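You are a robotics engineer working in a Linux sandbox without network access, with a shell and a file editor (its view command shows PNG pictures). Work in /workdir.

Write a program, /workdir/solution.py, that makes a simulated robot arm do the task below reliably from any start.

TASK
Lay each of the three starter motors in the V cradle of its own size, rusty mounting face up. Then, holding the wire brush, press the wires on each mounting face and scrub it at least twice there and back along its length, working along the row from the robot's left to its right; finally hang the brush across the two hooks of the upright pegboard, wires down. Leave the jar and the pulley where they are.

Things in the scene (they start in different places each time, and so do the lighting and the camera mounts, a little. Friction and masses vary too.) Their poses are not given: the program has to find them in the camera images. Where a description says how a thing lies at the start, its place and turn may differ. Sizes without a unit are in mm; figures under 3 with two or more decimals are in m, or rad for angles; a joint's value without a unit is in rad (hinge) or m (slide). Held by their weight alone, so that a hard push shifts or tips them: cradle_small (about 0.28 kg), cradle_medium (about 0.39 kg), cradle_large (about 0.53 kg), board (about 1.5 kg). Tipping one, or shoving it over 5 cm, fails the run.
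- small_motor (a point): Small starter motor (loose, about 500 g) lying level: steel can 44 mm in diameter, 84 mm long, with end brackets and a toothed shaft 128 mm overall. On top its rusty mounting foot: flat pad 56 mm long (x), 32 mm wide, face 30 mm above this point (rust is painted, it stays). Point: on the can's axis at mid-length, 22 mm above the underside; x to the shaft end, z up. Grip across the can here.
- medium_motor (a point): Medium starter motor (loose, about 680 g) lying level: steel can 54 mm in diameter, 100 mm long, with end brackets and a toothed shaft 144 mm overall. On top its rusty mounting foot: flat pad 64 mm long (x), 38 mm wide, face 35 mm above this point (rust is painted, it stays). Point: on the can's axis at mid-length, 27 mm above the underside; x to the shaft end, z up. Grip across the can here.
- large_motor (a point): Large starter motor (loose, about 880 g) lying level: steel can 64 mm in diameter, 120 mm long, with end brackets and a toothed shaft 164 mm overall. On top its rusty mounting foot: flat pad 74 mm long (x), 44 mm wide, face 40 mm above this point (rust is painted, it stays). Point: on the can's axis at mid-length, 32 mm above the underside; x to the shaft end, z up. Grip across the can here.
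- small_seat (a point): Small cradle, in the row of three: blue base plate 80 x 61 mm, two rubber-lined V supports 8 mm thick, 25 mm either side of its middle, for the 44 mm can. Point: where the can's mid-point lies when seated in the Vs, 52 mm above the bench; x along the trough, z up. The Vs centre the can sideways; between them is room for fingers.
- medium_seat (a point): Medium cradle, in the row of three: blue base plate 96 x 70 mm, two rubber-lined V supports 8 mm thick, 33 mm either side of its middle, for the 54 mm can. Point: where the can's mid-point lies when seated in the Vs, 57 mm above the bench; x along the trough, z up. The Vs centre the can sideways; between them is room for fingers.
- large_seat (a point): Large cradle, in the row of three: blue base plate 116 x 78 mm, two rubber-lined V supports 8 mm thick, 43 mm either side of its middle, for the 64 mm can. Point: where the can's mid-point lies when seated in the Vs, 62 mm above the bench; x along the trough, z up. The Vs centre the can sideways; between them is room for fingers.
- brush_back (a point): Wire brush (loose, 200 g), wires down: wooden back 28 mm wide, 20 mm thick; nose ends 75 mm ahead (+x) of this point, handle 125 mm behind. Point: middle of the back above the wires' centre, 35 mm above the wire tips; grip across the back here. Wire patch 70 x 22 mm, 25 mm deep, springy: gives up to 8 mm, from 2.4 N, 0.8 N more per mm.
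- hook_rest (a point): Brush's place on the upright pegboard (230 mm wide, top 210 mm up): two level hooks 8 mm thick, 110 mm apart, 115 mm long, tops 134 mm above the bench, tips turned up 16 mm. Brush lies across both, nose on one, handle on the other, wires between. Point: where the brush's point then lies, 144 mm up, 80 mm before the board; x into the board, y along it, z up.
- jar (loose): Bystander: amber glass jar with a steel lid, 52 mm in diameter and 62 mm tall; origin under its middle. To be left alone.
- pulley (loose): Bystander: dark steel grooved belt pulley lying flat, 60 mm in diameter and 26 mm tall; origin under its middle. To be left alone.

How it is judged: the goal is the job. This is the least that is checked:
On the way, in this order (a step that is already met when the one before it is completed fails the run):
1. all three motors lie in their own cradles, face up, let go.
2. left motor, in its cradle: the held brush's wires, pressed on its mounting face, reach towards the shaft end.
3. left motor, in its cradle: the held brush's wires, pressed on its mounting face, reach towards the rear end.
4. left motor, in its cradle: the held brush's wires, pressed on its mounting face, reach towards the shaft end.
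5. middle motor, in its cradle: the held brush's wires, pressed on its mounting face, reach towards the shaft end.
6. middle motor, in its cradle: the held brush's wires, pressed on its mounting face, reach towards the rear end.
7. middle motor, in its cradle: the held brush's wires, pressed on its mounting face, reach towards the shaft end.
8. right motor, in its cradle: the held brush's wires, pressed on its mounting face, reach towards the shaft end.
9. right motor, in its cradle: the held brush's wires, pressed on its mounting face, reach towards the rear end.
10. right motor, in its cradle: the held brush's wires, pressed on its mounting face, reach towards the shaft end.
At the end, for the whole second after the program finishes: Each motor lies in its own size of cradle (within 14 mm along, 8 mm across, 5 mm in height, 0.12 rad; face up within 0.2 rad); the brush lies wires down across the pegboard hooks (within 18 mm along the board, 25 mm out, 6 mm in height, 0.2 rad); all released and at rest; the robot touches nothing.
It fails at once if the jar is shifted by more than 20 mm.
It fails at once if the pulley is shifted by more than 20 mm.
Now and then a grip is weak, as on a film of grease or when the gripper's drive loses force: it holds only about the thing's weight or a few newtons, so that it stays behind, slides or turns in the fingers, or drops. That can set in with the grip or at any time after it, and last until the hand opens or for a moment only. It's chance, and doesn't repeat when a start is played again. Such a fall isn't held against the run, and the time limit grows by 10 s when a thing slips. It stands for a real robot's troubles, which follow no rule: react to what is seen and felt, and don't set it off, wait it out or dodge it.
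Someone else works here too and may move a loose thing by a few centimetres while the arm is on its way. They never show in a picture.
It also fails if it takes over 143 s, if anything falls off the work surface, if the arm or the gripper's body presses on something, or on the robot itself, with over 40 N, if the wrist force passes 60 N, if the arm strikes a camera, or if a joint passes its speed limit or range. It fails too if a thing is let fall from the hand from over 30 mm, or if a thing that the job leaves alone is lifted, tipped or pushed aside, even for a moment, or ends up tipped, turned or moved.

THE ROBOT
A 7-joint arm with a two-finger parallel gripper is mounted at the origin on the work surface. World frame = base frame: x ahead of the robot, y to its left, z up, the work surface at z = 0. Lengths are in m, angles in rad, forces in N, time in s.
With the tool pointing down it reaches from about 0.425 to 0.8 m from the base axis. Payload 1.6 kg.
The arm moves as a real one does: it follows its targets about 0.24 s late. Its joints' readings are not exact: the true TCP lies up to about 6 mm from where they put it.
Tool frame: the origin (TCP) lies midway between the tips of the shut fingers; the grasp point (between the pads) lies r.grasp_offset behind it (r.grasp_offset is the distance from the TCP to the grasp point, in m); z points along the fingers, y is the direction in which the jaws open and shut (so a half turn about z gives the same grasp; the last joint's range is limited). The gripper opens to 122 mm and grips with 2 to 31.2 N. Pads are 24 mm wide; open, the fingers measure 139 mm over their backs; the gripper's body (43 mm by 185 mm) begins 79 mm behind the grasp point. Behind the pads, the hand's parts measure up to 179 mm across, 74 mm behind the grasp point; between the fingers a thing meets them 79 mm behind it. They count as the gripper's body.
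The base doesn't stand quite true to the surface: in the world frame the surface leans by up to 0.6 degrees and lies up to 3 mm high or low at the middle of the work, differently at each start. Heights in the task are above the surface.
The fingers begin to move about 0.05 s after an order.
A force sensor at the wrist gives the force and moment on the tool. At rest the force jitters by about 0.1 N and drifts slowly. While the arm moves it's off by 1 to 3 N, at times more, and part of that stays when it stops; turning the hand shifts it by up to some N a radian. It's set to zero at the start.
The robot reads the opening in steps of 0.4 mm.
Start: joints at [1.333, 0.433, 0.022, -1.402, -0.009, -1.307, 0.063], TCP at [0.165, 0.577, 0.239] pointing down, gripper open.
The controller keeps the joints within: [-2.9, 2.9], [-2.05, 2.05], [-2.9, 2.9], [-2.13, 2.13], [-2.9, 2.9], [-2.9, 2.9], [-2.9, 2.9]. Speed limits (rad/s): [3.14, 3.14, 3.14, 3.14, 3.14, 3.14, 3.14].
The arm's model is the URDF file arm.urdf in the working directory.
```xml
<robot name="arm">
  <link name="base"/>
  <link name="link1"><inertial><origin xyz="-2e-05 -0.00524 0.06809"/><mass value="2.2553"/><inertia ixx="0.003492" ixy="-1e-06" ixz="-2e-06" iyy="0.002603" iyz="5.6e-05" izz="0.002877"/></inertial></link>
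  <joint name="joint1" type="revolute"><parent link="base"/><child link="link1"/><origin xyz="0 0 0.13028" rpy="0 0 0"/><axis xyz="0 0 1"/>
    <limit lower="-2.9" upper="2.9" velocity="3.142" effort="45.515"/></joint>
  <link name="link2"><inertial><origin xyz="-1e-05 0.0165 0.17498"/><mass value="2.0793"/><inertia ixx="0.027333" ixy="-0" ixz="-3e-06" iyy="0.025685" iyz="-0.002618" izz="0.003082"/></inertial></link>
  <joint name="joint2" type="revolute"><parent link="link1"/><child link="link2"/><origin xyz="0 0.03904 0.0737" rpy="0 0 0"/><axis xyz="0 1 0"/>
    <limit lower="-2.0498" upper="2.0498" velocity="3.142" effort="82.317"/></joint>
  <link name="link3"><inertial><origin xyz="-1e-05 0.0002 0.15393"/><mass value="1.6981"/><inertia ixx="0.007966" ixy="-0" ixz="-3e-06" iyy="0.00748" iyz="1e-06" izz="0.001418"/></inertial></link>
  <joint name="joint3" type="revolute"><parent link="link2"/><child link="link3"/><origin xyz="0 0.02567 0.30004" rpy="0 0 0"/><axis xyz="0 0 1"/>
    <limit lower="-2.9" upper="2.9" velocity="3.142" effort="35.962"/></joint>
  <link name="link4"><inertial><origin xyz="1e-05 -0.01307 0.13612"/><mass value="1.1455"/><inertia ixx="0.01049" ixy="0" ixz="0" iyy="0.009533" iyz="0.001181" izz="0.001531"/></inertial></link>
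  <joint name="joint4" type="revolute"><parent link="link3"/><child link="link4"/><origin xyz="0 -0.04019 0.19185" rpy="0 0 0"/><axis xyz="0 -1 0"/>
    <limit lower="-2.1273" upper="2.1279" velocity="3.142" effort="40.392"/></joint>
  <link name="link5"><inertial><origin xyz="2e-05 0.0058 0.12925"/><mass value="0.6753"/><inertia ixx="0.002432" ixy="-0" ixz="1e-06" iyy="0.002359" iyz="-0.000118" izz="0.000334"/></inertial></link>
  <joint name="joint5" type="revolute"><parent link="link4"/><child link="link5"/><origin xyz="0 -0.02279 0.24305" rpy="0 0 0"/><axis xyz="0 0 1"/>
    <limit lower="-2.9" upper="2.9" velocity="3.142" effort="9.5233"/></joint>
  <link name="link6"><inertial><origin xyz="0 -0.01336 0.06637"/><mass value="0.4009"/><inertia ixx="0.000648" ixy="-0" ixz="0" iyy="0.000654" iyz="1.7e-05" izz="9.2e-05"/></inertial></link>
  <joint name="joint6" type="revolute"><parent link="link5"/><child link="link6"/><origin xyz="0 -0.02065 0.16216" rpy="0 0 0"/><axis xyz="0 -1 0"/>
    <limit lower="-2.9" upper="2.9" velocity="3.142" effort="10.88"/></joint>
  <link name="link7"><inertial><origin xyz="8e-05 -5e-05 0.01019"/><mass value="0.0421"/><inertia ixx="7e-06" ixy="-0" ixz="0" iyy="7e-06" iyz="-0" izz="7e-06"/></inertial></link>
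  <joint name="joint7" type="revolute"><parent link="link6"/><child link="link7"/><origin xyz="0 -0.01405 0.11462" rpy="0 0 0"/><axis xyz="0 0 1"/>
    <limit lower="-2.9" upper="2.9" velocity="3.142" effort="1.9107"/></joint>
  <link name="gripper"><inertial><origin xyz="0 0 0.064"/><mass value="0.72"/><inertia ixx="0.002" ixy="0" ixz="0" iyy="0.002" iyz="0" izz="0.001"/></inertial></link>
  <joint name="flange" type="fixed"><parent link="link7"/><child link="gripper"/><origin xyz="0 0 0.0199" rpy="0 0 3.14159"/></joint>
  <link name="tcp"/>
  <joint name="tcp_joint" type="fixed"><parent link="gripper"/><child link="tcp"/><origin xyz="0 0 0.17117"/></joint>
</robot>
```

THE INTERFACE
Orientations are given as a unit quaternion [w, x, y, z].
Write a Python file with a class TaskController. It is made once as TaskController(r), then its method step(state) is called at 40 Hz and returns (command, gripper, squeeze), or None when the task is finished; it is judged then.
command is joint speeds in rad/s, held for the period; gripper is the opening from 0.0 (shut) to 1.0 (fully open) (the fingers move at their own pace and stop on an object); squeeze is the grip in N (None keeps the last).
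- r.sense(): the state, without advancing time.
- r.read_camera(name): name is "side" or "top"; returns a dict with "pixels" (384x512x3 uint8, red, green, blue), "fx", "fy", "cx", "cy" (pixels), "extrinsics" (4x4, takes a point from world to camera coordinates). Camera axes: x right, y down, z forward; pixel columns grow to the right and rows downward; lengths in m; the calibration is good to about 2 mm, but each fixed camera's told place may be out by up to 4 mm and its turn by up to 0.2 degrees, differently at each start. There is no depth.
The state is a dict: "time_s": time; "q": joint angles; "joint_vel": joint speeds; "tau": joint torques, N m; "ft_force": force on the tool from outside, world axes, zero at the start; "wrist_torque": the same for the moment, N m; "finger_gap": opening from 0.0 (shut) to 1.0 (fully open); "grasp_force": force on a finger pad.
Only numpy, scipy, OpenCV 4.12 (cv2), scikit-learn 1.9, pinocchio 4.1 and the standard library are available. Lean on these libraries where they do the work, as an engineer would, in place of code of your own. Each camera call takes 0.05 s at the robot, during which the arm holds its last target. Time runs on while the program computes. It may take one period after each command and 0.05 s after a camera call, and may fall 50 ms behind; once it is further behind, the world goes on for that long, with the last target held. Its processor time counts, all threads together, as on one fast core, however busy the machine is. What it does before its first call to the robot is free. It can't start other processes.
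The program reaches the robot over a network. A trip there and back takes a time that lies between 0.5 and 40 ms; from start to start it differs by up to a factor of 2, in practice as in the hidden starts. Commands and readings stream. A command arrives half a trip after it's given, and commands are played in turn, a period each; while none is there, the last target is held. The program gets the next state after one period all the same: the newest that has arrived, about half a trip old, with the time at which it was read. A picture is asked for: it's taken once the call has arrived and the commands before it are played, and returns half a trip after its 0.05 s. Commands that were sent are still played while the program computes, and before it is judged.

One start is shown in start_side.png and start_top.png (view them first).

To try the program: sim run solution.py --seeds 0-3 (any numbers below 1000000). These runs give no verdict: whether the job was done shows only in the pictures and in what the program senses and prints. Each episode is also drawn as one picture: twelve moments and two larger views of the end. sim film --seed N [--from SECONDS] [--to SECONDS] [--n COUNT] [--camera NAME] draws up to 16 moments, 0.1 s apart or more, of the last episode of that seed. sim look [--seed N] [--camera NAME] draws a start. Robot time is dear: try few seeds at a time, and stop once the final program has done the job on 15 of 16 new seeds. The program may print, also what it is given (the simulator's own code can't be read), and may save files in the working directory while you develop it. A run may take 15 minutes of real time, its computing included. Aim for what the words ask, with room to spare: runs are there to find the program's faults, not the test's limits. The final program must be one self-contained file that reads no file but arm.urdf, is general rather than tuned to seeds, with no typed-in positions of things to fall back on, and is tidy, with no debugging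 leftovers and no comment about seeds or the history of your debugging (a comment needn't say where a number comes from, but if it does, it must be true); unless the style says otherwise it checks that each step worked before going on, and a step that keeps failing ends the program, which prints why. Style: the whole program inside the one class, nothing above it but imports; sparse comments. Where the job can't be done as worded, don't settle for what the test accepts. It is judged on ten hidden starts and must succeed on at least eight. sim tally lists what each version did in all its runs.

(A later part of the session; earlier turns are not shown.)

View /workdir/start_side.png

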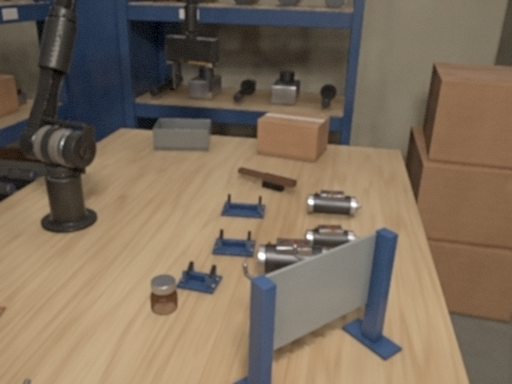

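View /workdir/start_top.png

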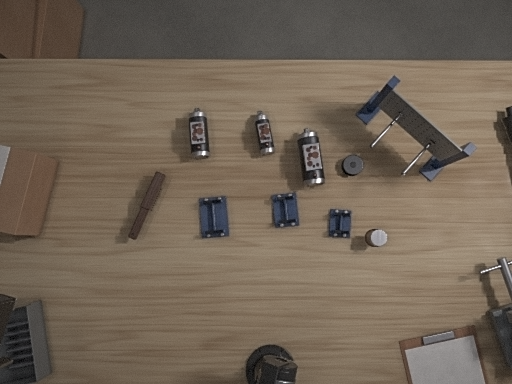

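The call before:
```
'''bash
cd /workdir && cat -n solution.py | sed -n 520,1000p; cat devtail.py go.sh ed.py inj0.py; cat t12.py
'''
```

```text
   520	                over = (x > low[0]) & (x < high[0]) & (y > low[1]) & (y < high[1])
   521	                height = max(height, high[2] + self.shift[2] - z[over].min(initial=1))
   522	        return height
   523	
   524	    # ---- Motion
   525	
   526	    @staticmethod
   527	    def frame(pose):
   528	        return pin.SE3(pin.rpy.rpyToMatrix(np.array(pose[3:6], float)), np.array(pose[:3], float))
   529	
   530	    @staticmethod
   531	    def pose_of(frame):
   532	        return np.r_[frame.translation, pin.rpy.matrixToRpy(frame.rotation)]
   533	
   534	    @staticmethod
   535	    def half_turn(angle):
   536	        return (angle + np.pi / 2) % np.pi - np.pi / 2
   537	
   538	    def aim(self, hand, elbow=0.0):
   539	        return np.r_[hand.translation + self.shift, pin.rpy.matrixToRpy(hand.rotation), elbow]
   540	
   541	    def fk(self, q):
   542	        pin.framesForwardKinematics(self.model, self.data, q)
   543	        return self.data.oMf[self.hand_id].copy()
   544	
   545	    def ik(self, pose, q, rounds):
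   546	        target, q, others = self.frame(pose), q.copy(), [0, 1, 3, 4, 5, 6]
   547	        q[2] = pose[6]
   548	        for _ in range(rounds):
   549	            error = pin.log6(self.fk(q).actInv(target)).vector
   550	            jac = pin.computeFrameJacobian(self.model, self.data, q, self.hand_id)[:, others]
   551	            change = jac.T @ np.linalg.solve(jac @ jac.T + 1e-4 * np.eye(6), error)
   552	            q[others] += change / max(1, abs(change).max() / 0.5)
   553	            q = np.clip(q, -self.JOINT_LIMITS, self.JOINT_LIMITS)
   554	        return q
   555	
   556	    def reachable(self, pose):
   557	        reached = self.fk(self.ik(pose, self.q, 12))
   558	        return np.linalg.norm(pin.log6(reached.actInv(self.frame(pose))).vector) < 0.0005
   559	
   560	    def servo(self, pose):
   561	        speed = (self.ik(pose, self.q, 2) - self.q) / self.DT
   562	        speed /= max(1, abs(speed).max() / 2.2)
   563	        self.goal, self.q = pose, self.q + speed * self.DT
   564	        return speed
   565	
   566	    def move(self, *poses, until=None, opening=None):
   567	        """Runs minimum-jerk legs through the poses, overlapping them to round the corners."""
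   568	        origin = last = self.goal
   569	        q, legs, start, finish = self.q, [], 0.0, 0.0
   570	        for pose in poses:
   571	            length, reached = np.linalg.norm((pose - last)[:3]), self.ik(pose, q, 12)
   572	            turn = abs(reached - q).max()
   573	            if turn > 1e-4:
   574	                seconds = max(0.25, 1.9 * np.sqrt(length), length / 0.35, turn / 1.0, 1.05 * np.sqrt(turn))
   575	                start = finish - 0.35 * min(seconds, finish - start)
   576	                finish = start + seconds
   577	                legs.append((start, seconds, pose - last))
   578	                q, last = reached, pose
   579	        for tick in range(int(np.ceil(finish / self.DT))):
   580	            if until and until():
   581	                return
   582	            now = (tick + 1) * self.DT
   583	            if opening and now > max(0.7 * finish, finish - 0.4):
   584	                self.jaws = opening
   585	            shares = [(np.clip((now - start) / seconds, 0, 1), leg) for start, seconds, leg in legs]
   586	            yield self.servo(origin + sum(s ** 3 * (10 - 15 * s + 6 * s * s) * leg for s, leg in shares))
   587	
   588	    def wait(self, seconds):
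   589	        for _ in range(round(seconds / self.DT)):
   590	            yield np.zeros(7)
   591	
   592	    def settle(self):
   593	        if not self.synced:
   594	            # The arm's own targets do not start exactly at the first readings.
   595	            yield from self.wait(1.4)
   596	            self.q, self.synced = np.array(self.state["q"]), True
   597	            self.goal = np.r_[self.pose_of(self.hand), self.q[2]]
   598	        for _ in range(40):
   599	            yield np.zeros(7)
   600	            if (np.linalg.norm(self.hand.translation - self.goal[:3]) < 0.002
   601	                    and abs(np.array(self.state["joint_vel"])).max() < 0.04):
   602	                return
   603	
   604	    # ---- Finding things
   605	
   606	    def survey(self, view, target=None):
   607	        """Updates the things in sight and returns those that the job needs but that cannot be found."""
   608	        lost = []
   609	        for name, pose in self.things.items():
   610	            put_away = target and name != target and name.startswith("motor") and pose[2] > 0.04
   611	            if name.startswith(("board", "cradle")) or put_away or self.visible_edges(view, name, pose)[1] < 0.55:
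   612	                continue
   613	            pose, match = self.fit(view, name, pose)
   614	            if name == target or match < 0.85 * self.first_match[name]:
   615	                lost.append(name)
   616	            else:
   617	                self.things[name] = pose
   618	        found, missing = [], []
   619	        while lost:
   620	            name = lost.pop(0)
   621	            located = self.locate(view, name, lost)
   622	            if name not in self.BYSTANDERS:
   623	                (found if located else missing).append(name)
   624	        for size in self.MOTORS:
   625	            self.track_cradle(view, size)
   626	        for name in found:
   627	            self.prop_up(view, name)
   628	        return missing
   629	
   630	    def prop_up(self, view, name):
   631	        """Raises and tilts a thing that cannot be lying flat on the bench because others are under it."""
   632	        flat = self.things[name]
   633	        if flat[2] > 0.04:
   634	            return
   635	        boxes = self.shape(name) if name == "brush" else self.shape(name)[:1]
   636	        spine = np.vstack([centre + np.outer(np.linspace(-0.75, 0.75, 9), (half[0], 0, 0)) for centre, half in boxes])
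   637	        girth = np.repeat([min(half) for _, half in boxes], 9)
   638	        others = [other for other in self.things.keys() - {name} if other.startswith(("motor", "cradle"))]
   639	        for z, pitch in itertools.product(flat[2] + np.arange(30) * 0.004, sorted(np.arange(-6, 7) * 0.1, key=abs)):
   640	            pose = self.along_ray(view, flat, z) + (0, 0, 0, 0, pitch, 0)
   641	            points = spine @ self.frame(pose).rotation.T + pose[:3]
   642	            if all(points[:, 2] > girth - 0.003) and all(all(self.distances(points, o) > girth - 0.006) for o in others):
   643	                self.things[name] = pose
   644	                return
   645	
   646	    def track_cradle(self, view, size):
   647	        """Follows a cradle that has been nudged, and refits any motor that lies in its Vs."""
   648	        name, motors = f"cradle {size}", [f"motor {s}" for s in self.MOTORS]
   649	        pose = self.things[name]
   650	        if self.visible_edges(view, name, pose)[1] < 0.9:
   651	            return
   652	        bare = self.masked(view, self.parts(self.things.keys() - {name}), -0.003)
   653	        free = (0, 1, 5) if self.visible_edges(bare, name, pose)[1] > 0.7 else (1, 5)
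   654	        seen, match = self.refine(bare, name, pose, free)
   655	        if match < 0.75 * self.first_match[name]:
   656	            places = pose[:3] + self.grid(0.048, 0.004)
   657	            seen, match = self.refine(bare, name, self.search(bare, name, places, pose[5] + np.arange(-6, 7) * 0.1, 1)[0])
   658	        if match > self.LEAST_MATCH["cradle"] and any(abs(seen - pose) > (0.002, 0.002, 1, 1, 1, 0.05)):
   659	            self.things[name] = seen
   660	        for other, motor in zip(self.MOTORS, motors):
   661	            rise = np.sqrt(2) * (self.MOTORS[other]["radius"] - self.MOTORS[size]["radius"])
   662	            seat = self.frame(self.things[name] + (0, 0, rise, 0, 0, 0))
   663	            lifted = self.along_ray(view, self.things[motor], seat.translation[2])
   664	            x, y, _, roll, _, yaw = self.pose_of(seat.actInv(self.frame(lifted)))
   665	            if abs(x) < 0.04 and abs(y) < 0.01 and abs(yaw) < 0.2:
   666	                self.things[motor] = self.fit(view, motor, self.pose_of(seat * self.frame([x, 0, 0, roll, 0, 0])))[0]
   667	
   668	    @staticmethod
   669	    def along_ray(view, pose, z):
   670	        ray = pose[:3] - view["eye"]
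   671	        return np.r_[pose[:3] + ray * (z - pose[2]) / ray[2], pose[3:]]
   672	
   673	    def locate(self, view, name, unsure=()):
   674	        """Searches the whole work area for a thing; things named as unsure do not keep it out of their places."""
   675	        kind, _, size = name.partition(" ")
   676	        light, blue, red, grey, clear = cv2.split(view["soft"])
   677	        rivals = dict(motor=("board", "motor"), brush=()).get(kind, "")
   678	        taken = [other for other in self.things.keys() - {name, *unsure} if other.startswith(rivals)]
   679	        vacant = clear * self.uncovered(view, self.parts(taken), 0.008) > 0.5
   680	        sparse = vacant.copy()
   681	        sparse[::2] = sparse[:, ::2] = False
   682	        yaws = np.arange(-16, 16) * np.pi / 32
   683	        if kind == "board":
   684	            guesses = self.board_guesses(view, sparse & (blue > 0.2))
   685	        elif kind == "cradle":
   686	            places = self.unproject(view, sparse & (cv2.blur(blue, (13, 13)) > 0.2), 0.006)
   687	            guesses = self.search(view, name, places + (0, 0, self.MOTORS[size]["seat"] - 0.006), yaws[::2])
   688	        elif kind == "motor":
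   689	            radius, metal = self.MOTORS[size]["radius"], cv2.blur(grey, (25, 25))
   690	            rusty = cv2.dilate((red > 0.01).astype(np.uint8), np.ones((5, 5), np.uint8)) > 0
   691	            faces = self.unproject(view, vacant & rusty & (metal > 0.035), 2 * radius + self.FOOT)
   692	            guesses = self.search(view, name, faces - (0, 0, radius + self.FOOT), yaws, 3, False)
   693	            if name in self.things:
   694	                cans = self.search(view, f"can {size}", self.unproject(view, sparse & (metal > 0.035), radius), yaws[::2])
   695	                guesses += [rolled for can in cans for rolled in self.guess_rolls(view, size, can)]
   696	        elif kind == "brush":
   697	            guesses = self.search(view, name, self.unproject(view, sparse & (red > 0.015) & (light < 0.85), self.WIRE_TIPS), yaws)
   698	            guesses += [self.pose_of(self.frame(g) * self.frame([-0.05, 0, 0, 0, 0, np.pi])) for g in guesses]
   699	            if name in self.things and self.things[name][2] > 0.1:
   700	                raised = [self.along_ray(view, g, self.things[name][2]) for g in guesses]
   701	                guesses = [r if np.linalg.norm((r - self.things[name])[:2]) < 0.09 else g for r, g in zip(raised, guesses)]
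   702	        else:
   703	            guesses = self.search(view, name, self.unproject(view, sparse & (grey > 0.12), self.BYSTANDERS[name][1]), [0])
   704	        if name in self.things:
   705	            guesses.append(self.things[name])
   706	        pose, match = max((self.fit(view, name, g) for g in guesses), key=lambda fit: fit[1], default=(None, 0))
   707	        if match < self.LEAST_MATCH[kind]:
   708	            return False
   709	        self.things[name] = pose
   710	        self.first_match.setdefault(name, match)
   711	        return True
   712	
   713	    def board_guesses(self, view, mask):
   714	        """Takes each bluish spot as the toe of one post, and looks for the other toe and both tops."""
   715	        marks = np.array([(x, y, z) for x, z in ((0.066, -0.138), (0.098, 0.071)) for y in (-0.125, 0.125)])
   716	        toes, fits = self.unproject(view, mask, 0.006), []
   717	        for yaw in np.arange(-np.pi, np.pi, 0.03):
   718	            rotation = pin.rpy.rpyToMatrix(0, 0, yaw)
   719	            places = toes - rotation @ marks[1]
   720	            places = places[places @ rotation[:, 0] > 0]
   721	            places = places[self.sample(view, view["soft"], places[:, None] + marks @ rotation.T)[..., 1].min(1) > 0.15]
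   722	            fits += [(self.pose_match(view, "board", pose, True), pose) for pose in self.search(view, "board", places, [yaw], 1)]
   723	        return [pose for _, pose in sorted(fits, key=lambda fit: -fit[0])[:4]]
   724	
   725	    @staticmethod
   726	    def grid(extent, step):
   727	        ticks = np.arange(-extent, extent + step / 2, step)
   728	        return np.array([(x, y, 0) for x in ticks for y in ticks])
   729	
   730	    def search(self, view, name, places, yaws, keep=4, coarse=True):
   731	        if not len(places):
   732	            return []
   733	        frames = [self.frame(np.r_[places.mean(0), 0, 0, yaw]) for yaw in yaws]
   734	        matches = np.array([self.edge_match(view, self.edges(name, f.actInv(view["eye"]))[::2], f.rotation, places, coarse)
   735	                            for f in frames])
   736	        guesses = []
   737	        for _ in range(keep):
   738	            i, j = np.unravel_index(matches.argmax(), matches.shape)
   739	            guesses.append(np.r_[places[j], 0, 0, yaws[i]])
   740	            matches[:, np.linalg.norm(places - places[j], axis=1) < 0.012] = -1
   741	        return guesses
   742	
   743	    def guess_rolls(self, view, size, pose):
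   744	        """Face down, and the roll at which the pad shows best."""
   745	        pose = self.refine(view, f"can {size}", pose)[0]
   746	        rolls = [pose + (0, 0, 0, roll, 0, 0) for roll in np.linspace(-1.92, 1.92, 25)]
   747	        return [pose + (0, 0, 0, np.pi, 0, 0), max(rolls, key=lambda rolled: self.pose_match(view, f"pad {size}", rolled))]
   748	
   749	    def pose_match(self, view, name, pose, coarse=False):
   750	        frame = self.frame(pose)
   751	        return self.edge_match(view, self.edges(name, frame.actInv(view["eye"])), frame.rotation, pose[None, :3], coarse)[0]
   752	
   753	    def fit(self, view, name, pose):
   754	        if not name.startswith("motor"):
   755	            return self.refine(view, name, pose)
   756	        if pose[2] > 0.04:
   757	            # The Vs centre the can, so the rust pattern's sideways offset gives the roll.
   758	            pose, match = self.refine(view, name, pose, (0, 3))
   759	            rolls = [pose + (0, 0, 0, roll, 0, 0) for roll in np.arange(-15, 16) * 0.012]
   760	            likeness = [self.rust(view, name, rolled) @ self.rust_prints[name] for rolled in rolls]
   761	            if max(likeness) > 0.7:
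   762	                return rolls[np.argmax(likeness)], max(match, self.first_match[name])
   763	            return pose, match
   764	        if abs(pose[3]) < 0.15:
   765	            # Flat feet keep it face up; freeing the roll only lets the can's own edges place it.
   766	            pose, match = self.refine(view, name, pose * (1, 1, 1, 0, 1, 1))
   767	            freed = self.refine(view, name, pose, (0, 1, 3, 5), False)[0]
< truncated lines 249-324 >
... np.array(shots[0]["extrinsics"])
   844	        if camera == "side":
   845	            world[:3, 3] += world[:3, :3] @ self.side_shift
   846	        lens = np.array([[shot["fx"], 0, shot["cx"]], [0, shot["fy"], shot["cy"]], [0, 0, 1]])
   847	        rgb = cv2.GaussianBlur(sum(s["pixels"].astype(np.float32) for s in shots) / count, (0, 0), 0.6) + 8
   848	        view = dict(matrix=lens @ world[:3], focal=shot["fx"], eye=-world[:3, :3].T @ world[:3, 3], size=rgb.shape[:2])
   849	        view["bleed"] = 1.0 if camera == "side" else 0.0  # pixels by which blur narrows dark things
   850	        clear = self.uncovered(view, self.arm_parts() + self.hand_parts(), 0.005)
   851	        middle = np.s_[130:330:4, 100:400:4]
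   852	        bench = np.median(rgb[middle][clear[middle] > 0], axis=0)
   853	        red, green, blue = cv2.split(rgb / bench)
   854	        blueness, neutral = cv2.log(blue / red), np.log(bench[0] / bench[2])
   855	        view["sharp"] = np.dstack([0.4 * red + 0.5 * green + 0.1 * blue, blueness, cv2.log(red / green),
   856	                                   np.maximum(neutral - abs(blueness - neutral), 0), clear])
   857	        view["soft"] = cv2.GaussianBlur(view["sharp"], (0, 0), 1.2)
   858	        return view
   859	
   860	    def masked(self, view, parts, margin):
   861	        clear = self.uncovered(view, parts, margin)
   862	        return dict(view, **{layer: np.dstack([view[layer][..., :4], clear]) for layer in ("sharp", "soft")})
   863	
   864	    def arm_parts(self):
   865	        self.fk(np.array(self.state["q"]))
   866	        return [(self.as_seen(self.data.oMi[i + 1]), boxes) for i, boxes in enumerate(self.LINKS)]
   867	
   868	    def hand_parts(self):
   869	        return [(self.as_seen(self.hand), self.hand_shape(self.gap()))]
   870	
   871	    def as_seen(self, frame):
   872	        return pin.SE3(frame.rotation, frame.translation - self.shift)
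   873	
   874	    def uncovered(self, view, parts, margin):
   875	        clear = np.ones(view["size"], np.float32)
   876	        for frame, boxes in parts:
   877	            for centre, half in boxes:
   878	                pixels = self.project(view, self.corners(frame, [(centre, np.add(half, margin))]))
   879	                cv2.fillConvexPoly(clear, cv2.convexHull(pixels.round().astype(np.int32)), 0)
   880	        return clear
   881	
   882	    def parts(self, names):
   883	        return [(self.frame(self.things[name]), self.shape(name)) for name in names]
   884	
   885	    @staticmethod
   886	    def project(view, points):
   887	        scaled = points @ view["matrix"][:, :3].T + view["matrix"][:, 3]
   888	        return scaled[..., :2] / scaled[..., 2:]
   889	
   890	    @staticmethod
   891	    def unproject(view, mask, z):
   892	        """The mask's pixels as points at height z, kept to the work area ahead of the robot."""
   893	        rows, cols = np.nonzero(mask)
   894	        rays = np.c_[cols, rows, np.ones(len(rows))] @ np.linalg.inv(view["matrix"][:, :3]).T
   895	        points = view["eye"] + rays * (z - view["eye"][2]) / rays[:, 2:]
   896	        radius = np.hypot(points[:, 0], points[:, 1])
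   897	        return points[(radius < 0.85) & (points[:, 0] > 0.25) & (abs(points[:, 1]) < 0.56)]
   898	
   899	    def sample(self, view, image, points):
   900	        pixels = self.project(view, points).astype(np.float32)
   901	        if not pixels.size:
   902	            return np.zeros(pixels.shape[:-1] + image.shape[2:])
   903	        values = cv2.remap(image, pixels.reshape(-1, pixels.shape[-2], 2), None, cv2.INTER_LINEAR)
   904	        return values.reshape(pixels.shape[:-1] + image.shape[2:])
   905	
   906	    @staticmethod
   907	    def edge(points, tangent, outward, contrast, eye):
   908	        """One row per point: place, outward normal scaled by range, and weights of the step expected in each layer."""
   909	        rays = points - eye
   910	        normal = np.cross(rays, tangent)
   911	        scale = np.sign((normal * outward).sum(1)) * np.linalg.norm(rays, axis=1) / np.linalg.norm(normal, axis=1)
   912	        return np.c_[points, normal * scale[:, None], np.tile(contrast, (len(points), 1))]
   913	
   914	    def line(self, middle, half, outward, contrast, eye, spacing=0.008):
   915	        count = max(2, round(2 * np.linalg.norm(half) / spacing))
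   916	        along = (2 * np.arange(count) + 1) / count - 1
   917	        return self.edge(middle + np.outer(along, half), half, outward, contrast, eye)
   918	
   919	    def outline(self, boxes, contrast, eye):
   920	        rows = []
   921	        for centre, half in boxes:
   922	            axes = np.diag(half)
   923	            for k, s, t in itertools.product(range(3), (-1, 1), (-1, 1)):
   924	                a, b = s * axes[k - 1], t * axes[k - 2]
   925	                middle = centre + a + b
   926	                if (a @ (eye - middle)) * (b @ (eye - middle)) < 0:
   927	                    rows.append(self.line(middle, axes[k], a + b, contrast, eye))
   928	        rows = np.vstack(rows)
   929	        for centre, half in boxes:
   930	            rays = rows[:, :3] + 0.002 * rows[:, 3:6] - eye
   931	            hits = np.array([(centre + s * np.array(half) - eye) / (rays + 1e-12) for s in (-1, 1)])
   932	            rows = rows[hits.min(0).max(1) > hits.max(0).min(1)]
   933	        return rows
   934	
   935	    def rectangle(self, length, width, z, contrast, eye):
   936	        return np.vstack([self.line((0, 0, z) + s * a, b, s * a, contrast, eye, 0.005) for s in (-1, 1)
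   937	                          for a, b in itertools.permutations(np.diag([length, width, 0])[:2] / 2)])
   938	
   939	    def edges(self, name, eye):
   940	        """The edges that a camera at eye, in the thing's own frame, should see."""
   941	        kind, _, size = name.partition(" ")
   942	        if kind == "brush":
   943	            return self.outline(self.BRUSH, (-2, 0, 10, 0), eye)
   944	        if kind == "board":
   945	            return self.outline(self.STAND + self.PANEL, (-0.5, 5, 0, 0), eye)
   946	        if kind == "hand":
   947	            sides = self.outline(self.BODY, (-2, 0, 0, 0), eye)
   948	            return np.vstack([self.rectangle(0.0375, 0.173, self.BODY_TOP, (4, 0, 0, 2), eye),
   949	                              self.rectangle(0.046, 0.1846, self.BODY_TOP, (-3, 0, 0, 0), eye),
   950	                              sides[sides[:, 2] < 0.1]])
   951	        if kind in self.BYSTANDERS:
   952	            turn = np.arange(32) * np.pi / 16
   953	            rim = self.BYSTANDERS[kind][0] * np.c_[np.cos(turn), np.sin(turn), 0 * turn]
   954	            return self.edge(rim, np.cross((0, 0, 1), rim), rim, (-2 * (kind == "pulley"), 0, 0, 6), eye)
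   955	        spec = self.MOTORS[size]
   956	        if kind == "cradle":
   957	            return self.rectangle(*spec["plate"], 0.006 - spec["seat"], (-1, 2, 0, 0), eye)
   958	        return self.motor_edges(kind, spec, eye)
   959	
   960	    def motor_edges(self, part, spec, eye):
   961	        """Edges of the dark "can", of the bright "pad", or of the whole "motor"."""
   962	        x, y, z = np.eye(3)
   963	        radius, half, (length, width) = spec["radius"], spec["can"] / 2, np.array(spec["pad"]) / 2
   964	        facing = eye * (0, 1, 1) / np.linalg.norm(eye[1:])
   965	        across = np.array([0, -facing[2], facing[1]])
   966	        base, top = np.sqrt(radius ** 2 - width ** 2) * z, (radius + self.FOOT) * z
   967	        faces = [(z, top - width * y, top + width * y)] + [(s * y, base + s * width * y, top + s * width * y) for s in (-1, 1)]
   968	        corners = [c for normal, a, b in faces if normal @ facing > 0 for c in (a, b)]
   969	        faces = [(a, b) for normal, a, b in faces if normal @ facing > 0.45]
   970	        rows, pad_in_sight = [], facing[2] > -0.55
   971	        for s in (-1, 1):
   972	            corner = max(corners, key=lambda c: s * c @ across, default=top)
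   973	            overhangs = s * corner @ across > radius - 0.0025 and pad_in_sight
   974	            if part == "pad" or (part == "motor" and pad_in_sight):
   975	                contrast = (0, 0, 0, 4) if overhangs else (4, 0, 0, 0)
   976	                rows.append(self.line(corner, length * x, s * across, contrast, eye, 0.03 if overhangs else 0.008))
   977	                rows += [self.line((a + b) / 2 + s * length * x, (a - b) / 2, s * x, (4, 0, 0, 0), eye, 0.005) for a, b in faces]
   978	            if part != "pad":
   979	                side = self.line(s * radius * across, half * x, s * across, (-3, 0, 0, 4), eye)
   980	                rows.append(side[abs(side[:, 0]) > length] if overhangs and part == "motor" else side)
   981	                turn = np.linspace(-0.9, 0.9, 9)[:, None]
   982	                rim = radius * (np.cos(turn) * facing + np.sin(turn) * across)
   983	                rows.append(self.edge(rim + s * half * x, np.cross(x, rim), s * x, (-3, 0, 0, 0), eye))
   984	        return np.vstack(rows)
   985	
   986	    def visible_edges(self, view, name, pose):
   987	        frame = self.frame(pose)
   988	        rows = self.edges(name, frame.actInv(view["eye"]))
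   989	        clear = self.sample(view, view["soft"], rows[:, :3] @ frame.rotation.T + frame.translation)[:, 4] > 0.9
   990	        return rows[clear], clear.mean()
   991	
   992	    def edge_match(self, view, rows, rotation, places, coarse):
   993	        layer, pixels = ("soft", 1.6) if coarse else ("sharp", 0.8)
   994	        step = rows[:, 3:6] * pixels / view["focal"]
   995	        middle = rows[:, :3] - rows[:, 3:6] * view["bleed"] / view["focal"]
   996	        points = np.vstack([middle - step, middle + step]) @ rotation.T + places[:, None]
   997	        values = self.sample(view, view[layer], points)
   998	        inner, outer = values[:, :len(rows)], values[:, len(rows):]
   999	        contrast = np.einsum("pnc,nc->pn", (inner - outer)[..., :4], rows[:, 6:]) * (inner[..., 4] > 0.1)
  1000	        return (contrast / (1 + abs(contrast))).mean(1)

import pickle, time, os
np.set_printoptions(precision=3,suppress=True,linewidth=170)
class _R:
    def __init__(s,r,c): s.r=r; s.c=c; s.grasp_offset=r.grasp_offset
    def read_camera(s,n):
        d=s.r.read_camera(n); c=s.c
        c.shots.append(dict(cam=n,shot=d,st=c.state,tag=c.tag,things={k:v.copy() for k,v in c.things.items()},shift=c.shift.copy(),side=c.side_shift.copy(),pr=c.rust_prints,held=c.held,grip=None if c.grip is None else c.pose_of(c.grip),first=dict(c.first_match)))
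        return d
Base=TaskController
class TaskController(Base):
    def __init__(s,r):
        s.log=[];s.shots=[];s.tag='';s.notes=[]
        super().__init__(_R(r,s))
    def note(s,*a): s.notes.append('%.1f '%s.state['time_s']+' '.join(str(x) for x in a))
    def step(s,st):
        try: out=super().step(st)
        except Exception:
            import traceback;print(traceback.format_exc());out=None
        g=s.job;n=[]
        while g is not None and hasattr(g,'gi_code'): n.append(g.gi_code.co_name);g=g.gi_yieldfrom
        s.tag='.'.join(x for x in n if x not in('work','insist','seat_motors'))
        s.log.append(dict(st,goal=s.goal.copy(),p=s.hand.translation.copy(),jaws=s.jaws,tag=s.tag,qc=s.q.copy(),held=s.held))
        if len(s.log)==1: s.name='data/r%d.pkl'%(time.time()*1e6%1e11);print('LOG',s.name)
        if st['time_s']>141: print('HARNESS: nearly out of time');out=None
        if out is None:
            for k in s.things:
                if k[0]=='m' or k=='brush':print(k,s.misplacement(k)*[1e3,1e3,1e3,1,1,1])
            pickle.dump((s.log,s.shots,s.notes),open(s.name,'wb'))
        elif 'INJECT' in globals(): out=INJECT(s,out)
        return out
    def find_hand(s,v):
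        o=super().find_hand(v);s.note('shift',(s.shift*1e3).round(1),s.tag,'%.2f'%s.lastm);return o
    def refine(s,*a,**k):
        o=super().refine(*a,**k);s.lastm=o[1];return o
    def locate(s,v,name,*a):
        old=s.things.get(name);o=super().locate(v,name,*a)
        if old is not None or not o:s.note('locate',name,o,s.things.get(name),'' if old is None else 'moved %.1f'%(1e3*np.linalg.norm(old[:3]-s.things[name][:3])))
        return o
    def plan_grasp(s,*a):
        t=time.process_time();o=super().plan_grasp(*a);o[0]>.5 and s.note("grasp",a[0],round(o[0],1),o[1] and s.pose_of(o[1]),np.array(o[2:]),'%.2fs'%(time.process_time()-t));return o
    def brush_slipped(s):
        o=super().brush_slipped();s.note('inhand',o,*s.dbg);return o
    def align_side_camera(s):
        super().align_side_camera();s.note('side',s.side_shift*1e3,s.lastm)
#!/bin/bash
cat solution.py devtail.py $2 > run.py
sim run run.py --seeds $1 > out.txt
python - <<'P'
import re,os
s=None
for l in open('out.txt'):
    m=re.match(r'seed (\d+):',l)
    if m:s=m[1]
    m=re.search(r'LOG (\S+)',l)
    if m:
        if os.path.exists(m[1]):os.rename(m[1],f'data/run{s}.pkl')
    elif 'printed:' not in l:print(l.rstrip().replace('(forces smoothed over 0.04 s; joint_speed as a share of its limit)',''))
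P
import re
class Ed:
    def __init__(s):s.t=open('solution.py').read()
    def rep(s,a,b):
        assert s.t.count(a)==1,(s.t.count(a),a);s.t=s.t.replace(a,b)
    def fn(s,name,new):
        m=re.search(r'    def %s\(.*?(?=\n\n    (def |@|# ----)|\n*\Z)'%name,s.t,re.S);assert m,name
        s.t=s.t[:m.start()]+new.strip('\n')+s.t[m.end():]
        s.t=s.t.replace('\n\n\n\n','\n\n')
    def save(s):open('solution.py','w').write(s.t)
    def close_on(s,name,*a):
        yield from super().close_on(name,*a); s.ng=getattr(s,'ng',0)+1; s.tg=s.state['time_s']
        if name=='brush' and not hasattr(s,'tb'): s.tb=s.tg
def INJECT(s,out):
    t=s.state['time_s']
    if not hasattr(s,'plan'):
        rng=np.random.default_rng()
        s.plan=PLAN(rng); s.weak=None; print('plan',s.plan)
    for p in s.plan:
        k,delay,sq,dur=p
        if s.held and ((k=='b' and hasattr(s,'tb') and t>s.tb+delay) or (k==getattr(s,'ng',0) and t>s.tg+delay)):
            s.weak=(sq,t+dur); s.plan.remove(p); print('inject',round(t,1),s.held,s.tag); break
    if s.weak and (t>s.weak[1] or out[1]>.2): s.weak=None
    return (out[0],out[1],s.weak[0]) if s.weak else out
_st=TaskController.step
def _step(s,st):
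    if getattr(s,'weak',None) and st['grasp_force']>.3: st=dict(st,grasp_force=31.)
    return _st(s,st)
TaskController.step=_step
from sh import *
O=[]
for a in sys.argv[1:]:
    n,t=a.split(':');s=[s for s in shots(n) if s['cam']=='top' and s['st']['time_s']>=float(t)][0];c,v=setup(s);im=big(s,3)
    print(a,s['st']['time_s'],c.survey(v),[c.misplacement('motor '+z)[[0,1,2,3]] for z in c.MOTORS])
    for k,p in c.things.items():draw(c,v,im,k,p,3)
    cs,_=cv2.findContours((v['sharp'][...,4]<.5).astype('u1'),0,1);cv2.drawContours(im,[x*3+1 for x in cs],-1,(255,255,0))
    O.append(crop(im,(270,170),210,180,3,a))
grid(O,3)
```

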